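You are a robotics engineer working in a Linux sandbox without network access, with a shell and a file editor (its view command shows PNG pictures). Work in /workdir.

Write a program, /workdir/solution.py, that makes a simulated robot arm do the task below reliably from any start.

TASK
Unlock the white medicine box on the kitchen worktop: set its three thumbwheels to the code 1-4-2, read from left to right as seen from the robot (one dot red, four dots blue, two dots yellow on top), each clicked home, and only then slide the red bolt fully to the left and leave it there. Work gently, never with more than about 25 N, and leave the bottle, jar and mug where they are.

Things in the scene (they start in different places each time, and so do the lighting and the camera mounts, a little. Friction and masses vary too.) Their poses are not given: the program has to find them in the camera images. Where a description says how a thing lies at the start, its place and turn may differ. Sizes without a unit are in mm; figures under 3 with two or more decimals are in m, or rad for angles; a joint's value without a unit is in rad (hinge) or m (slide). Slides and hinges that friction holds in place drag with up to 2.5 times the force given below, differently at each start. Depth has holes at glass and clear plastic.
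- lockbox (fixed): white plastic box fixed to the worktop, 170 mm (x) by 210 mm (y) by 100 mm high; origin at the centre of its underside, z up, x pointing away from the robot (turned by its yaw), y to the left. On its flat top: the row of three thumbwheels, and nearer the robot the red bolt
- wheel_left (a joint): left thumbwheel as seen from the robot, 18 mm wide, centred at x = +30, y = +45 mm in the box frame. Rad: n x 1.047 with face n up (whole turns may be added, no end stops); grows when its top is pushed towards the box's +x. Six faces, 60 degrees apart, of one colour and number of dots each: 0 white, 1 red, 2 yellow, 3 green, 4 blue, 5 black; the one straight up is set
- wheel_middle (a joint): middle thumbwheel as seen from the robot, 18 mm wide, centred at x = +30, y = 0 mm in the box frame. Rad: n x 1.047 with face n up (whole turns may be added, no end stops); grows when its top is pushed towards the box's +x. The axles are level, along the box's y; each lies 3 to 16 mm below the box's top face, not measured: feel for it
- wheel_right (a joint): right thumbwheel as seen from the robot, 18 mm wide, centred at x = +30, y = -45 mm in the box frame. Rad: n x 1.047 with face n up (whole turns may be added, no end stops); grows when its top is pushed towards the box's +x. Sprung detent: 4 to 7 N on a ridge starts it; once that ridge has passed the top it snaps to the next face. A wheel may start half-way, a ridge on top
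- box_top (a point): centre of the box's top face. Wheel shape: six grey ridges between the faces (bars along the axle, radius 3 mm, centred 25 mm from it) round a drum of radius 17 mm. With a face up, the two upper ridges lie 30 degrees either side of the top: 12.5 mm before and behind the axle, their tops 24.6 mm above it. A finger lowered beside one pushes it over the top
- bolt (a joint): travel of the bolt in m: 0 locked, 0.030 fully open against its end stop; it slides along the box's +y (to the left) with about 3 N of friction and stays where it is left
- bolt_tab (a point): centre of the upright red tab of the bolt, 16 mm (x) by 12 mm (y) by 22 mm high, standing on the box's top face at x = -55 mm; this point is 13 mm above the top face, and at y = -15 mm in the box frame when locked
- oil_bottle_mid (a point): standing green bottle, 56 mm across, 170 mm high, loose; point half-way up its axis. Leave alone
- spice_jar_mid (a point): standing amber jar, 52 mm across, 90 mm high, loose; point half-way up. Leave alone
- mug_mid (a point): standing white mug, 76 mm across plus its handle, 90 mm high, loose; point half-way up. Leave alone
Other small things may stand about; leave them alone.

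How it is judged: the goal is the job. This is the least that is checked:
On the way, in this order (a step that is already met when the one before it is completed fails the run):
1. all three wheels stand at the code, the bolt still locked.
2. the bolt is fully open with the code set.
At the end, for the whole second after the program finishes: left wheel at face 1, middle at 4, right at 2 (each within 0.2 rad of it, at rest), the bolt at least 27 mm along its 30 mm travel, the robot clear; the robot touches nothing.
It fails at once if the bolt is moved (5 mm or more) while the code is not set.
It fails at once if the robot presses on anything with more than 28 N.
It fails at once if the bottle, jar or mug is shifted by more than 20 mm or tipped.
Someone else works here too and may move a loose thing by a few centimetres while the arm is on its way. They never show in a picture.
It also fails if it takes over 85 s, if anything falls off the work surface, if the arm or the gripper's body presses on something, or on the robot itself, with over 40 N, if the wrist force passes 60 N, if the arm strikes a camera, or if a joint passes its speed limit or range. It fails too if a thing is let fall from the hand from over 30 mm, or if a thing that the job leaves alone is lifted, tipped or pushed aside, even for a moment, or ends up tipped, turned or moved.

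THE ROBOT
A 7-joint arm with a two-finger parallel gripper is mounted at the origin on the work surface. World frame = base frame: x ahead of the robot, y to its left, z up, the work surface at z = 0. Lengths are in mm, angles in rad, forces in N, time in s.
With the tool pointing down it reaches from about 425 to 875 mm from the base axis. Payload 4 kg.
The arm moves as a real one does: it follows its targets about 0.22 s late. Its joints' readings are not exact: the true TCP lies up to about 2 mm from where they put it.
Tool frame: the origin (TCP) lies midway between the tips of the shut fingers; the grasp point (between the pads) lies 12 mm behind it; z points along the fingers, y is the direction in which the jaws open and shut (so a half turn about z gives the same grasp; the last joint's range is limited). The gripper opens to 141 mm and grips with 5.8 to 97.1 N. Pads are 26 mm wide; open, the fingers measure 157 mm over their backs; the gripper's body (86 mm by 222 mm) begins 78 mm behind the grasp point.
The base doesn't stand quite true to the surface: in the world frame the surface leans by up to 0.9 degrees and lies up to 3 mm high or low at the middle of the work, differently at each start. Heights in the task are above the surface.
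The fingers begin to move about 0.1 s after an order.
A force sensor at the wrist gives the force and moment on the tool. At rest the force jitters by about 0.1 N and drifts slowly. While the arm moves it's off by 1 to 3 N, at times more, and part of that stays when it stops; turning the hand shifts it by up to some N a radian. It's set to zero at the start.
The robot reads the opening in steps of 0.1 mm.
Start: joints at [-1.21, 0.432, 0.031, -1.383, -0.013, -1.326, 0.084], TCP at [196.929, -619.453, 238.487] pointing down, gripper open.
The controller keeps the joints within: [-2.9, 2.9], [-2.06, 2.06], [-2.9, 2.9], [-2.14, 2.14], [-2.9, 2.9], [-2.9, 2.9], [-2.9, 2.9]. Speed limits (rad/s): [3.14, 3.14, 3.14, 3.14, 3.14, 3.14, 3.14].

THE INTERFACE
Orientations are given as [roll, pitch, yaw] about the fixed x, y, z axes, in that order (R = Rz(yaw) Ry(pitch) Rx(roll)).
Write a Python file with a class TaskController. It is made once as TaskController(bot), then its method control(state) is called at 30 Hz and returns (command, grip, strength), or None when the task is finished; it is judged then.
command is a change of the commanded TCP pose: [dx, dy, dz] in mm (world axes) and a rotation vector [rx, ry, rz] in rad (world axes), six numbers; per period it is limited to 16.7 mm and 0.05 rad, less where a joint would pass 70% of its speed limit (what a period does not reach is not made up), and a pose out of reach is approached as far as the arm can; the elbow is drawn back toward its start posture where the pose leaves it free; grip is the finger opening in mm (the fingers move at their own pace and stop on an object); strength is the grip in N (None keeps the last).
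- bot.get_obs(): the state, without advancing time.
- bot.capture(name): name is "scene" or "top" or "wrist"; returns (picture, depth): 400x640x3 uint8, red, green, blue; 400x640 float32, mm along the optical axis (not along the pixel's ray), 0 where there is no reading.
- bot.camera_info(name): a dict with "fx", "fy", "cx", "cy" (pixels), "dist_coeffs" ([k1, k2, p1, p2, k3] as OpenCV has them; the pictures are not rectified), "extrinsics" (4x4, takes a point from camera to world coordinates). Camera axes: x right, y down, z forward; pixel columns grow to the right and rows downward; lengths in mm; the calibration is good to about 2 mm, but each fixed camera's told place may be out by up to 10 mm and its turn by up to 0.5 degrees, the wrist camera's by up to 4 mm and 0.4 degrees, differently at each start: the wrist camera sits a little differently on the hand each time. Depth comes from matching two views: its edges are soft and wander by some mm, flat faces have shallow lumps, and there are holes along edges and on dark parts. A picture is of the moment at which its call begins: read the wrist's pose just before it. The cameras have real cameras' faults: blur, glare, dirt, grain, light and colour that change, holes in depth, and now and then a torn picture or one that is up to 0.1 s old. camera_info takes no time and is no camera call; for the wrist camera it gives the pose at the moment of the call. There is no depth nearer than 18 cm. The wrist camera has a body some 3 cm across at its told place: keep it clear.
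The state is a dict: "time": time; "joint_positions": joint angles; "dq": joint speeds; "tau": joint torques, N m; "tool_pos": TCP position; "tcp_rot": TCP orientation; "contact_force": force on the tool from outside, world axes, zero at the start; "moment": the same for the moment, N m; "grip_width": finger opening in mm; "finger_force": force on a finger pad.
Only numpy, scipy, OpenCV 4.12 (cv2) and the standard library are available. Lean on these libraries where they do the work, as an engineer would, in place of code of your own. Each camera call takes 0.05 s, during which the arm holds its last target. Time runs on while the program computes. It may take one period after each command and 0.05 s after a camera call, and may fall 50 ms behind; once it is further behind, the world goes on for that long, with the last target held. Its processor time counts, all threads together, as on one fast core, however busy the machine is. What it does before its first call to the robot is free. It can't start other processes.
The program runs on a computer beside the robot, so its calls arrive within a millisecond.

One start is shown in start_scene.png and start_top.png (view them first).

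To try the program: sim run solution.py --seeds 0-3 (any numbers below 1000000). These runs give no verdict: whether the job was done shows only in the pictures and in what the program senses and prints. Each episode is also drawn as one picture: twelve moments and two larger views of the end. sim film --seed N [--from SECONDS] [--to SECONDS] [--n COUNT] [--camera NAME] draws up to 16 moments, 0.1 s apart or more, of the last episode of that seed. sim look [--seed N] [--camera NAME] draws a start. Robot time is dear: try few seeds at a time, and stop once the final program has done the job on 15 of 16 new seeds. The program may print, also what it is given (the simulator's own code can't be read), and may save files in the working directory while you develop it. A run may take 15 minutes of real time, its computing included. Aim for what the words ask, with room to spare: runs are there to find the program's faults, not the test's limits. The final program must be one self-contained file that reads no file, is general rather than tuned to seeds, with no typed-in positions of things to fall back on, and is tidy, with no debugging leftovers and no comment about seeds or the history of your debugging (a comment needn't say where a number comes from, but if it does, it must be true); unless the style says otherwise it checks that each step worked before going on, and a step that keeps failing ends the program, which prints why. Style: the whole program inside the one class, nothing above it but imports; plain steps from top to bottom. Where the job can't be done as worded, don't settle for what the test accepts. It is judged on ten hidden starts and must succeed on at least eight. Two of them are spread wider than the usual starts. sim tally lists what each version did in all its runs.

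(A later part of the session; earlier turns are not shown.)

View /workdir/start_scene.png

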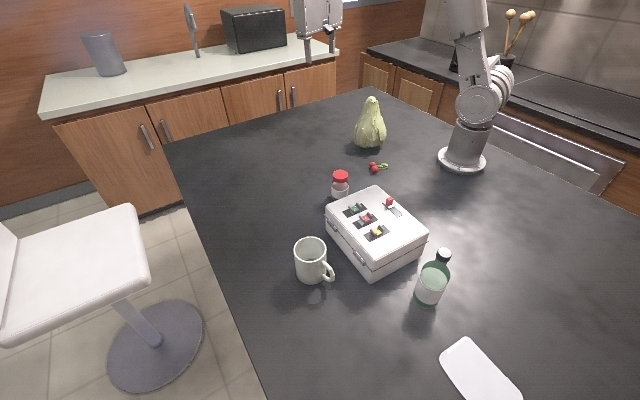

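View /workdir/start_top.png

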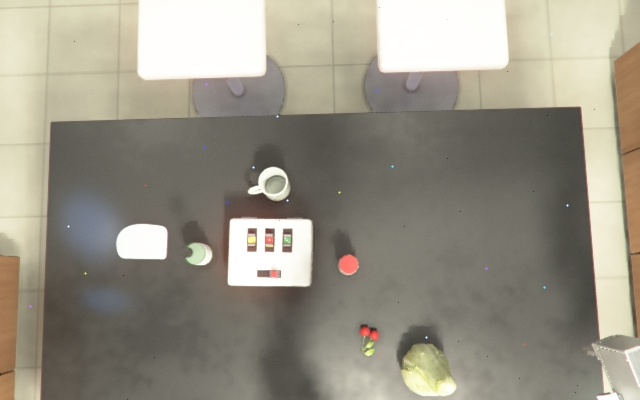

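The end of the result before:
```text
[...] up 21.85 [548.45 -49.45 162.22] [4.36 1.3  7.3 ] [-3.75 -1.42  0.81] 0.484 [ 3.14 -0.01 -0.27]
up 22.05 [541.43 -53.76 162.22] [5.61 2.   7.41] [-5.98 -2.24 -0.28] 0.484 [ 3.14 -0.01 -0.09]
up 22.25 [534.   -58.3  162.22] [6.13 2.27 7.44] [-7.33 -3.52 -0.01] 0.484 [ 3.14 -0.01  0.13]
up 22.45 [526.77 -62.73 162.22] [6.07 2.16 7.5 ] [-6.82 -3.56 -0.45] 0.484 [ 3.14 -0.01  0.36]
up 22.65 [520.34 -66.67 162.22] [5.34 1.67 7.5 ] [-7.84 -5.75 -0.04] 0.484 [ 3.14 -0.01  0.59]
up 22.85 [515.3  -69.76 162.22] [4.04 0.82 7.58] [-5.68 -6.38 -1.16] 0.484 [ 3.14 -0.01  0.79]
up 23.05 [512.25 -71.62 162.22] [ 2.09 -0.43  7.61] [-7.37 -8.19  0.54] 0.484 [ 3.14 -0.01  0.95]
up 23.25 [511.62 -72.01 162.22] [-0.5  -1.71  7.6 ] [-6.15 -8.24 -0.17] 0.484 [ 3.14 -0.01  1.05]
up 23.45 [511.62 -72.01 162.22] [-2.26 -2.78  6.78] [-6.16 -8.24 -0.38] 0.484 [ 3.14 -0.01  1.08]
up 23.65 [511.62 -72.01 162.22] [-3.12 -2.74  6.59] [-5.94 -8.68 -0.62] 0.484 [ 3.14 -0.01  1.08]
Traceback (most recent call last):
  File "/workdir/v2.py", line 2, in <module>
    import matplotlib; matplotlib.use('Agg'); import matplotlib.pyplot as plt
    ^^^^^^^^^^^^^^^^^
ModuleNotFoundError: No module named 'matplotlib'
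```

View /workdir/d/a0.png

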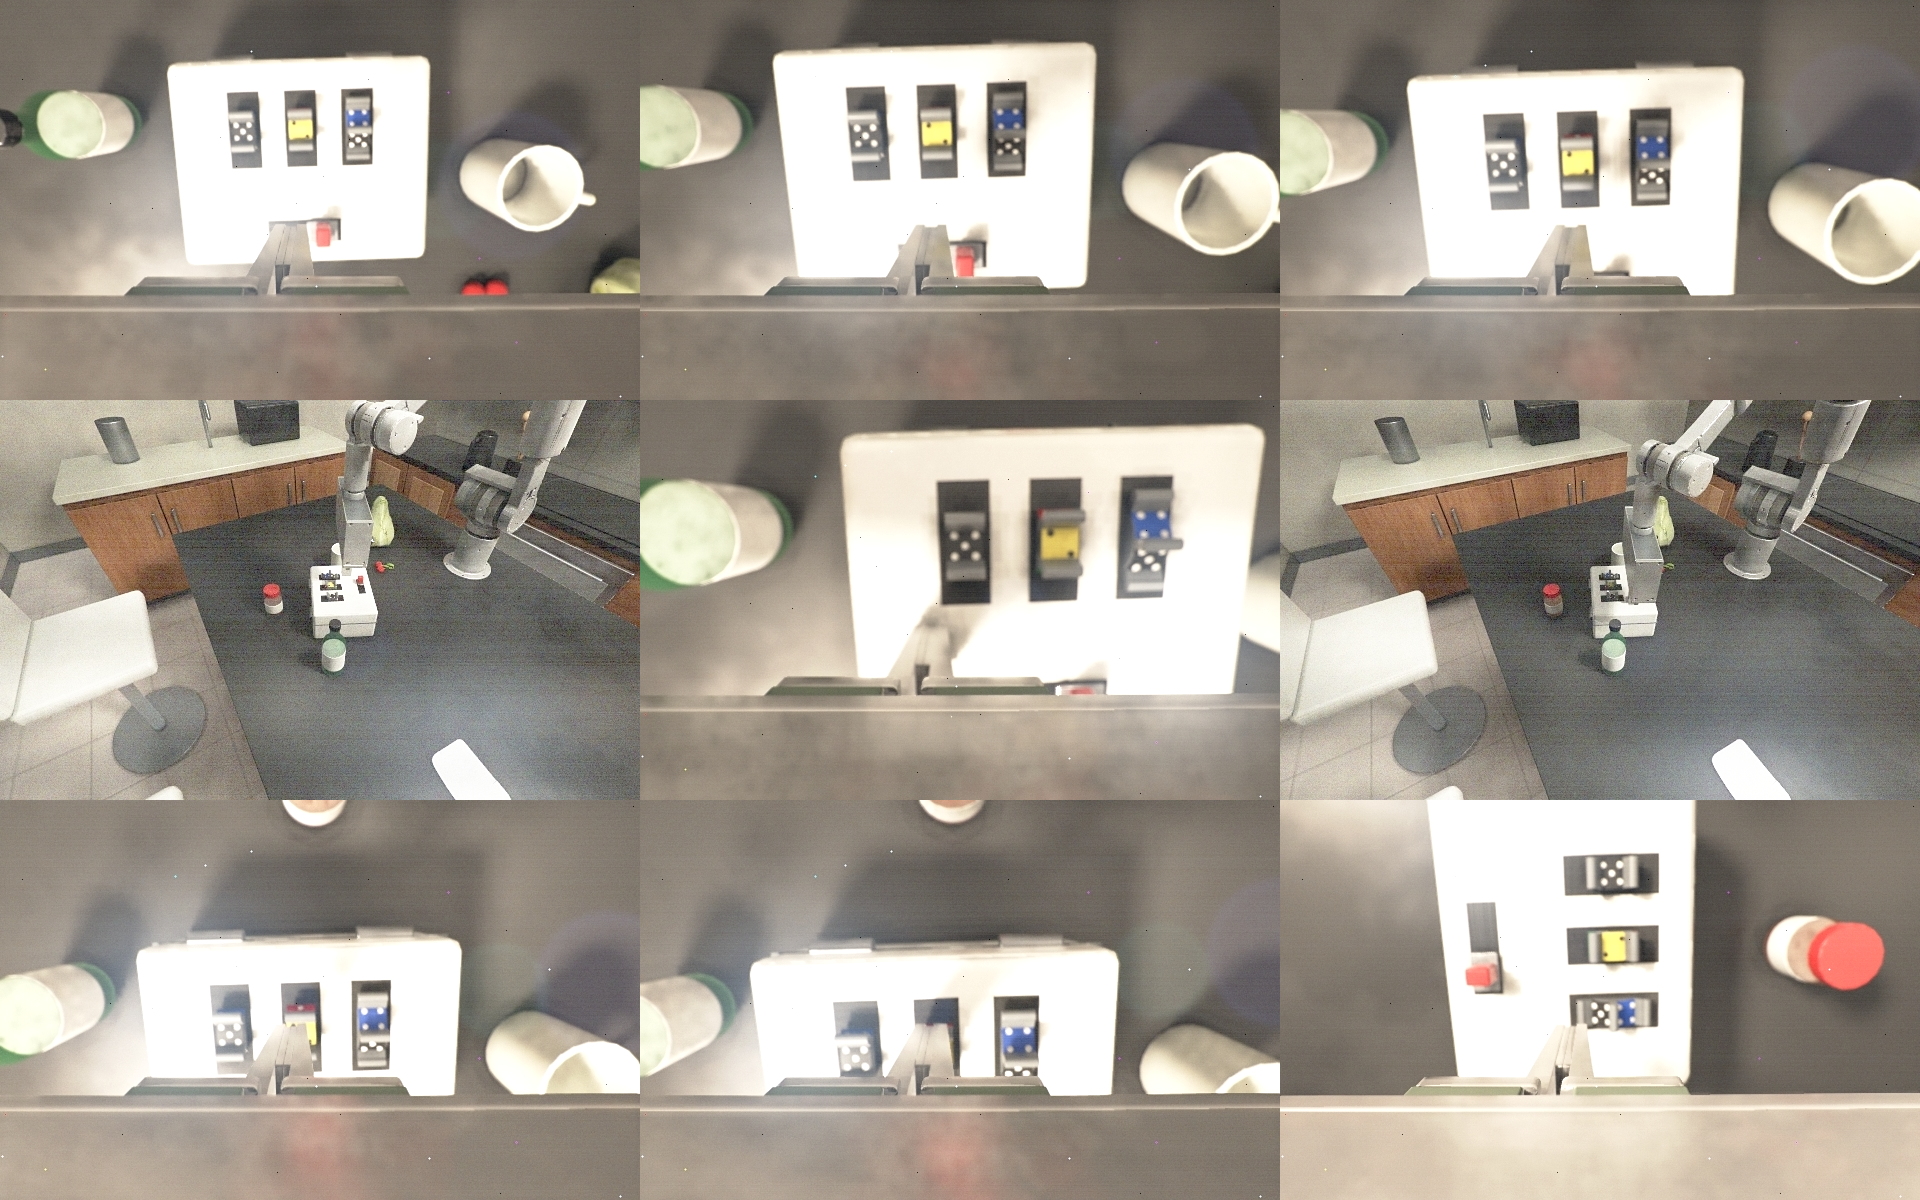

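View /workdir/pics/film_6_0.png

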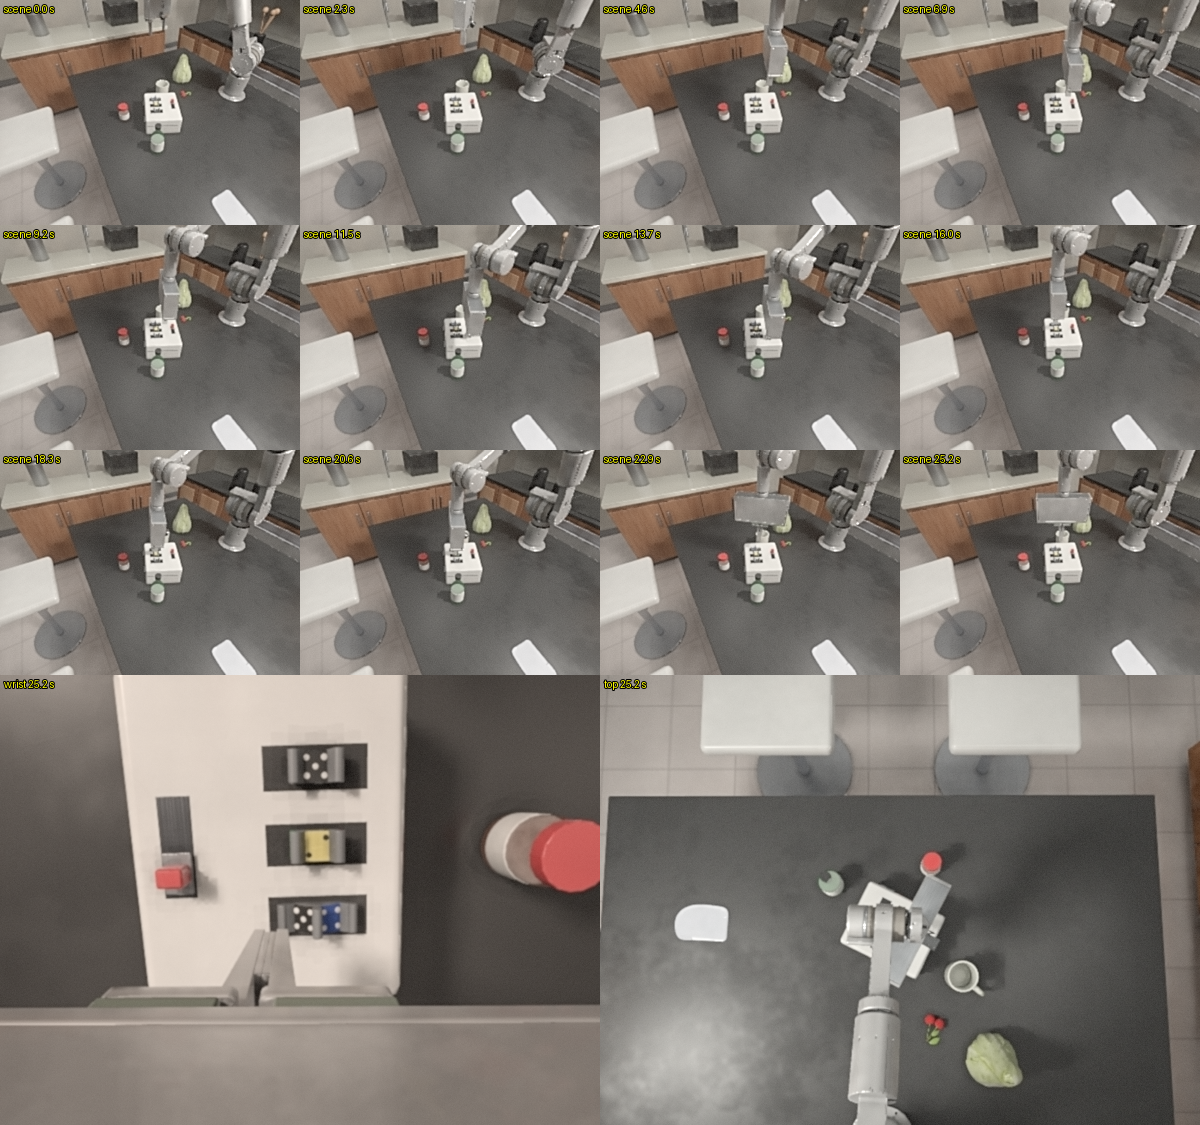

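```bash
cd /workdir; cat > v3.py <<'E'
import pickle,glob,cv2,numpy as np
from scipy.spatial.transform import Rotation as Rot
np.set_printoptions(precision=2,suppress=True,linewidth=200)
rows=[]
for j,f in enumerate(sorted(glob.glob('d/q_*.pkl'))):
    log,pics,box=pickle.load(open(f,'rb'))
    n,i,p,d,st=pics[3]
    R=Rot.from_euler('xyz',st['tcp_rot']).as_matrix(); E=i['extrinsics']
    print('cam in tool',R.T@(E[:3,3]-st['tool_pos']),R.T@E[:3,:3])
    im=cv2.resize(p[70:310,190:430,::-1],None,fx=3,fy=3,interpolation=cv2.INTER_CUBIC)
    for q in [(0,0,0),(13,8,0),(13,-8,0),(-13,8,0),(-13,-8,0)]:
        c=np.linalg.inv(E)@np.r_[st['tool_pos']+R@np.array(q),1]; u=c[0]/c[2]*i['fx']+i['cx']; v=c[1]/c[2]*i['fy']+i['cy']
        cv2.circle(im,(int((u-190+.5)*3),int((v-70+.5)*3)),2,(0,0,255),-1)
    v,u=np.mgrid[:400,:640]
    P=np.dstack([(u-i['cx'])/i['fx']*d,(v-i['cy'])/i['fy']*d,d])@i['extrinsics'][:3,:3].T+i['extrinsics'][:3,3]
    dv=cv2.applyColorMap(np.clip((P[...,2]-box[3]+10)/45*255,0,255).astype(np.uint8),cv2.COLORMAP_JET); dv[d==0]=0
    dv=cv2.resize(dv[70:310,190:430],None,fx=3,fy=3,interpolation=cv2.INTER_NEAREST)
    s=cv2.resize(pics[-1][2][100:220,290:410,::-1],None,fx=6,fy=6,interpolation=cv2.INTER_CUBIC)
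    rows.append(np.hstack([im,dv,s]))
    for tag in('touch','touch2'):
        k=max(k for k,l in enumerate(log) if l[0]==tag); st=log[k+15][1]; print(tag,st['tool_pos'],st['contact_force'],log[k-20][1]['contact_force'],log[k][2]-log[0][2]+[196.929, -619.453, 238.487])
cv2.imwrite('d/a.png',np.vstack(rows))
E
python3 v3.py
```

View /workdir/d/a.png

```text
cam in tool [  68.69   14.46 -196.8 ] [[ 0.   -0.98 -0.22]
 [ 1.    0.    0.  ]
 [ 0.   -0.22  0.98]]
touch [532.32  36.98 104.36] [-5.03  0.17 12.93] [-4.25 -0.38 -0.21] [532.35  37.   102.29]
touch2 [560.26 -45.15 121.04] [-1.92 -1.2   5.79] [-4.42 -1.   -0.63] [557.8  -43.94 119.55]
cam in tool [  68.69   14.49 -196.82] [[ 0.   -0.98 -0.22]
 [ 1.    0.    0.  ]
 [-0.   -0.22  0.98]]
touch [505.82  87.58 101.85] [-2.84  6.6  16.4 ] [0.48 5.97 0.08] [505.75  87.56  99.88]
touch2 [587.41  64.44 101.16] [-3.62  6.53 14.57] [ 0.26  5.45 -0.16] [587.4   64.48  98.55]
```

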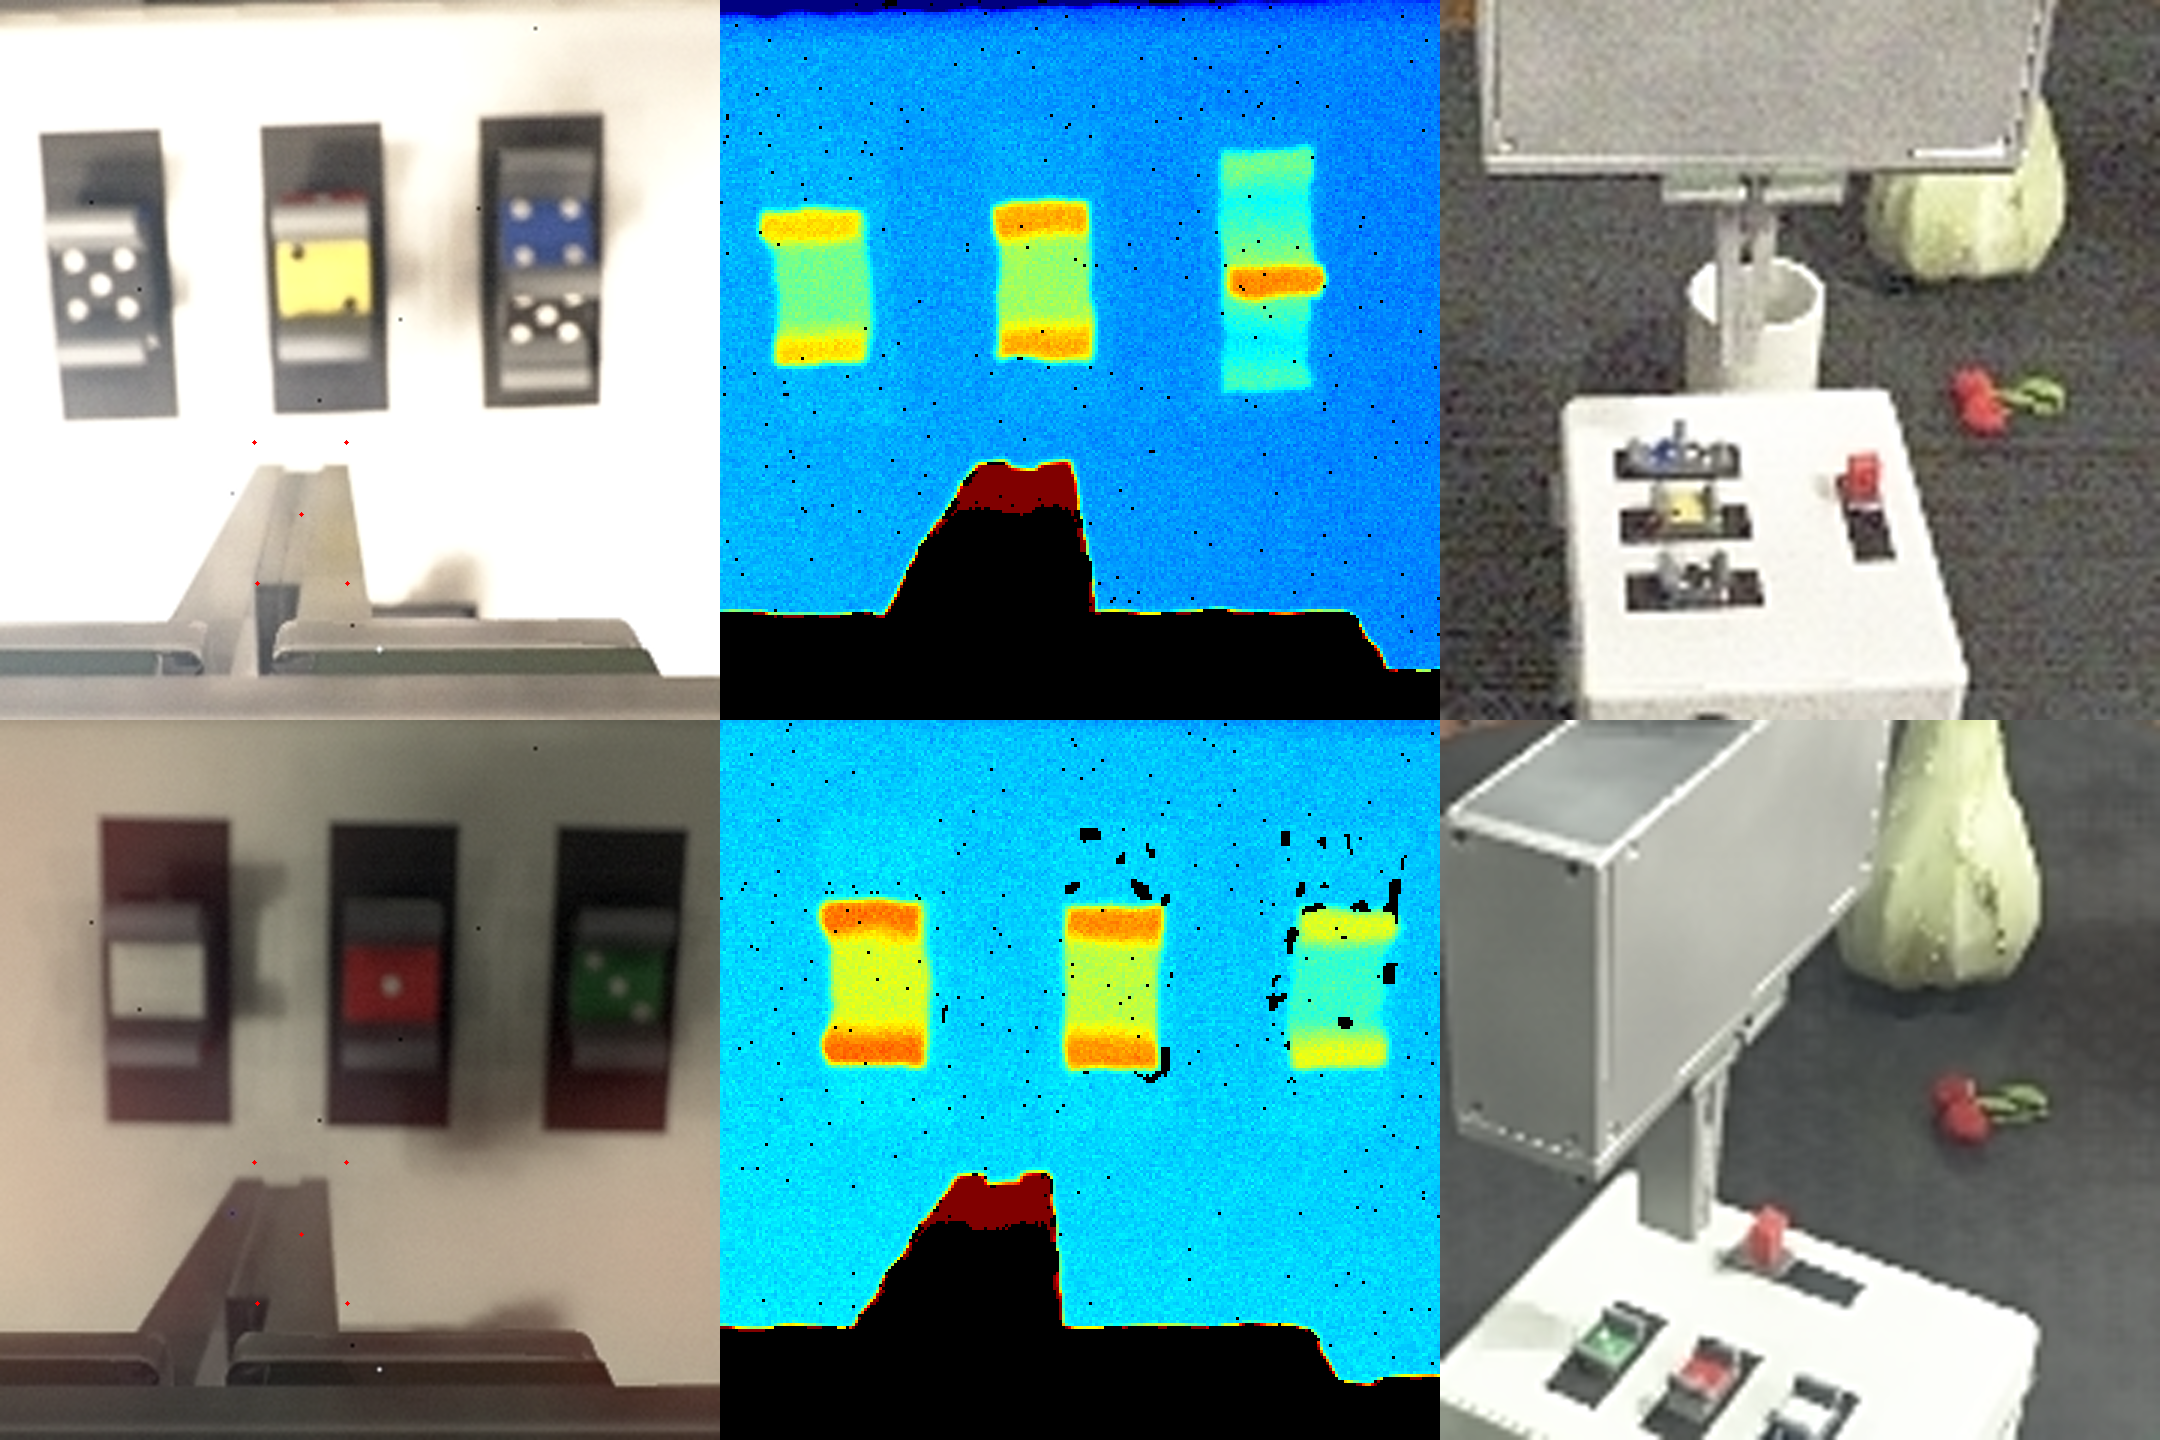

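```bash
cd /workdir; cat > v4.py <<'E'
import pickle,glob,cv2,numpy as np
from scipy.spatial.transform import Rotation as Rot
np.set_printoptions(precision=2,suppress=True,linewidth=200)
rows=[]
for j,f in enumerate(sorted(glob.glob('d/q_*.pkl'))):
  log,pics,box=pickle.load(open(f,'rb')); row=[]
  for k in (1,2,3):
    n,i,p,d,st=pics[k]
    R=Rot.from_euler('xyz',st['tcp_rot']).as_matrix(); E=i['extrinsics']
    K=np.array([[i['fx'],0,i['cx']],[0,i['fy'],i['cy']],[0,0,1]])
    v,u=np.mgrid[:400,:640]
    r=cv2.undistortPoints(np.dstack([u,v]).reshape(-1,1,2).astype(np.float32),K,i['dist_coeffs']).reshape(400,640,2)
    P=np.dstack([r*d[...,None],d])@E[:3,:3].T+E[:3,3]
    T=(P-st['tool_pos'])@R
    m=(d>0)&(abs(T[...,1])<20)&(T[...,2]<10)&(abs(T[...,0])<25)&(T[...,2]>-30)
    q=T[m]
    print(j,k,len(q))
    for z in range(-20,8,3):
        s=q[(q[:,2]>z)&(q[:,2]<z+3)]
        if len(s)>8: print('  z',z,len(s),'x',np.percentile(s[:,0],[10,50,90]),'y',np.percentile(s[:,1],[2,50,98]))
    Rb=Rot.from_euler('z',box[2]).as_matrix(); o=np.r_[box[1],box[3]]
    Q=(P-o)@Rb
    m=(d>0)&(abs(Q[...,0])<70)&(abs(Q[...,1])<85)&(abs(Q[...,2])<8)
    q=Q[m]
    for it in range(3):
        A=np.c_[q[:,:2],np.ones(len(q))]; c=np.linalg.lstsq(A,q[:,2],rcond=None)[0]; e=q[:,2]-A@c; q=q[abs(e)<2.5*e.std()]
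    print('plane',c*[100,100,1],c[2]+o[2],e.std())
    X,Y=np.meshgrid(np.arange(110,-110,-.4),np.arange(130,-130,-.4),indexing='ij')
    W=np.dstack([X,Y,c[0]*X+c[1]*Y+c[2]])@Rb.T+o
    C=(W-E[:3,3])@E[:3,:3]
    uv=cv2.projectPoints(C.reshape(-1,3),np.zeros(3),np.zeros(3),K,i['dist_coeffs'])[0].reshape(*X.shape,2).astype(np.float32)
    row.append(cv2.remap(p[:,:,::-1],uv,None,cv2.INTER_CUBIC))
  rows.append(np.hstack(row))
cv2.imwrite('d/a.png',np.vstack(rows))
E
python3 v4.py
```

View /workdir/d/a.png

```text
0 1 502
  z -20 67 x [ 9.23  9.8  10.23] y [-7.92  1.29  9.44]
  z -17 69 x [ 9.16  9.78 10.23] y [-7.73  0.59 10.57]
  z -14 61 x [ 9.05  9.75 10.26] y [-7.79  1.38  8.77]
  z -11 61 x [ 8.76  9.64 10.14] y [-11.09   0.75   9.1 ]
  z -8 36 x [7.42 9.38 9.91] y [-9.81 -1.23  8.85]
  z -5 14 x [7.53 8.92 9.5 ] y [-5.71 -1.02 10.35]
  z -2 12 x [2.32 8.01 8.5 ] y [-10.94  -3.87  10.32]
  z 1 12 x [6.87 7.55 8.15] y [-7.35  3.62  7.58]
plane [-0.39  1.36  2.69] 104.91827624211012 0.7494363235341197
0 2 522
  z -20 79 x [ 9.15  9.73 10.22] y [-7.51  0.5   9.21]
  z -17 68 x [ 7.84  9.86 10.35] y [-7.84  1.65 15.19]
  z -14 71 x [ 8.9   9.71 10.33] y [-8.82  0.58  9.12]
  z -11 54 x [ 9.09  9.91 10.36] y [-7.73  1.56  8.68]
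  z -8 39 x [ 8.42  9.6  10.29] y [-8.92 -0.39  8.75]
  z -5 22 x [8.02 9.26 9.8 ] y [-6.64  2.14 14.79]
  z -2 9 x [6.45 8.4  9.06] y [-9.58 -2.93  8.39]
  z 1 14 x [2.37 6.7  7.8 ] y [-10.92   1.45  16.87]
  z 7 11 x [4.86 6.31 6.69] y [-10.69   0.65   7.01]
plane [-0.46  1.37  2.76] 104.98049588169458 0.6973084495601737
0 3 529
  z -20 69 x [ 9.04  9.53 10.06] y [-7.76  1.38 10.03]
  z -17 65 x [ 8.92  9.35 10.07] y [-10.93  -0.67   8.92]
  z -14 63 x [8.93 9.37 9.87] y [-10.86   0.05   8.83]
  z -11 55 x [8.93 9.39 9.86] y [-6.69  0.29  8.71]
  z -8 39 x [7.29 9.06 9.82] y [-9.24  0.58  9.84]
  z -5 23 x [7.98 8.89 9.4 ] y [-5.85  0.92  8.58]
  z -2 15 x [-1.97  7.43  8.51] y [-13.91   3.82  10.18]
  z 1 19 x [-5.36  6.34  7.71] y [-13.59  -0.74  13.04]
  z 4 16 x [-16.73   6.31   7.13] y [-15.3    1.35  16.98]
  z 7 11 x [-7.18  4.84  6.16] y [-10.52   4.9   12.5 ]
plane [-0.49  1.4   2.8 ] 105.02423922925674 0.6938971705802133
1 1 531
  z -20 72 x [ 9.57 10.38 10.92] y [-11.22  -2.87   5.44]
  z -17 72 x [ 9.66 10.4  11.05] y [-11.81  -3.42   4.88]
  z -14 66 x [ 9.7  10.38 11.09] y [-11.67  -2.14   4.97]
  z -11 62 x [ 9.61 10.58 11.33] y [-11.98  -2.66   4.32]
  z -8 41 x [ 9.24 10.29 11.47] y [-12.27  -2.87   5.25]
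  z -5 22 x [ 5.89 10.37 11.12] y [-14.29  -5.56   4.82]
  z -2 15 x [ 8.18  9.68 10.11] y [-11.23  -7.01   5.04]
  z 1 10 x [1.53 7.82 9.38] y [-11.97  -0.58   5.16]
plane [-1.13  0.43  5.14] 101.7783900758278 0.7303435558364622
1 2 560
  z -20 70 x [ 9.66 10.59 11.45] y [-14.12  -5.04   5.52]
  z -17 74 x [ 9.59 10.34 11.14] y [-12.03  -2.47   6.02]
  z -14 63 x [ 9.59 10.52 11.11] y [-12.54  -2.42   4.84]
  z -11 64 x [ 9.77 10.66 11.09] y [-11.57  -3.38   4.71]
  z -8 41 x [ 9.63 10.31 11.1 ] y [-11.64  -2.36   4.66]
  z -5 25 x [ 9.14  9.94 10.91] y [-10.85  -2.7    4.92]
  z -2 17 x [ 8.11 10.07 10.31] y [-10.03   0.06   4.83]
  z 1 16 x [-4.9   8.1   9.22] y [-12.87  -0.3    6.18]
  z 4 14 x [2.72 7.18 8.51] y [-16.23  -6.74   5.65]
  z 7 10 x [-7.03  6.29  8.03] y [-10.8   -0.49   5.92]
plane [-1.09  0.52  5.23] 101.86935677856087 0.681414338781641
1 3 567
  z -20 70 x [ 9.47 10.28 10.85] y [-11.59  -3.85   5.73]
  z -17 67 x [ 9.32 10.32 10.79] y [-11.19  -2.13   6.04]
  z -14 73 x [ 8.85 10.14 10.79] y [-13.6   -2.89   5.93]
  z -11 54 x [ 9.66 10.18 10.72] y [-11.64  -3.48   4.31]
  z -8 51 x [ 7.1  10.34 10.9 ] y [-13.25  -1.9    6.44]
  z -5 30 x [ 8.21  9.92 10.76] y [-15.14  -2.99   4.89]
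  z -2 23 x [5.92 8.96 9.98] y [-14.9   -5.64   5.93]
  z 1 16 x [2.22 7.9  9.33] y [-16.7   -0.66   6.19]
  z 4 16 x [0.38 7.21 8.5 ] y [-17.86  -2.94   5.93]
  z 7 14 x [-19.9    5.21   7.48] y [-13.53   2.03  15.78]
plane [-1.09  0.52  5.26] 101.90597773195822 0.6689020736789928
```

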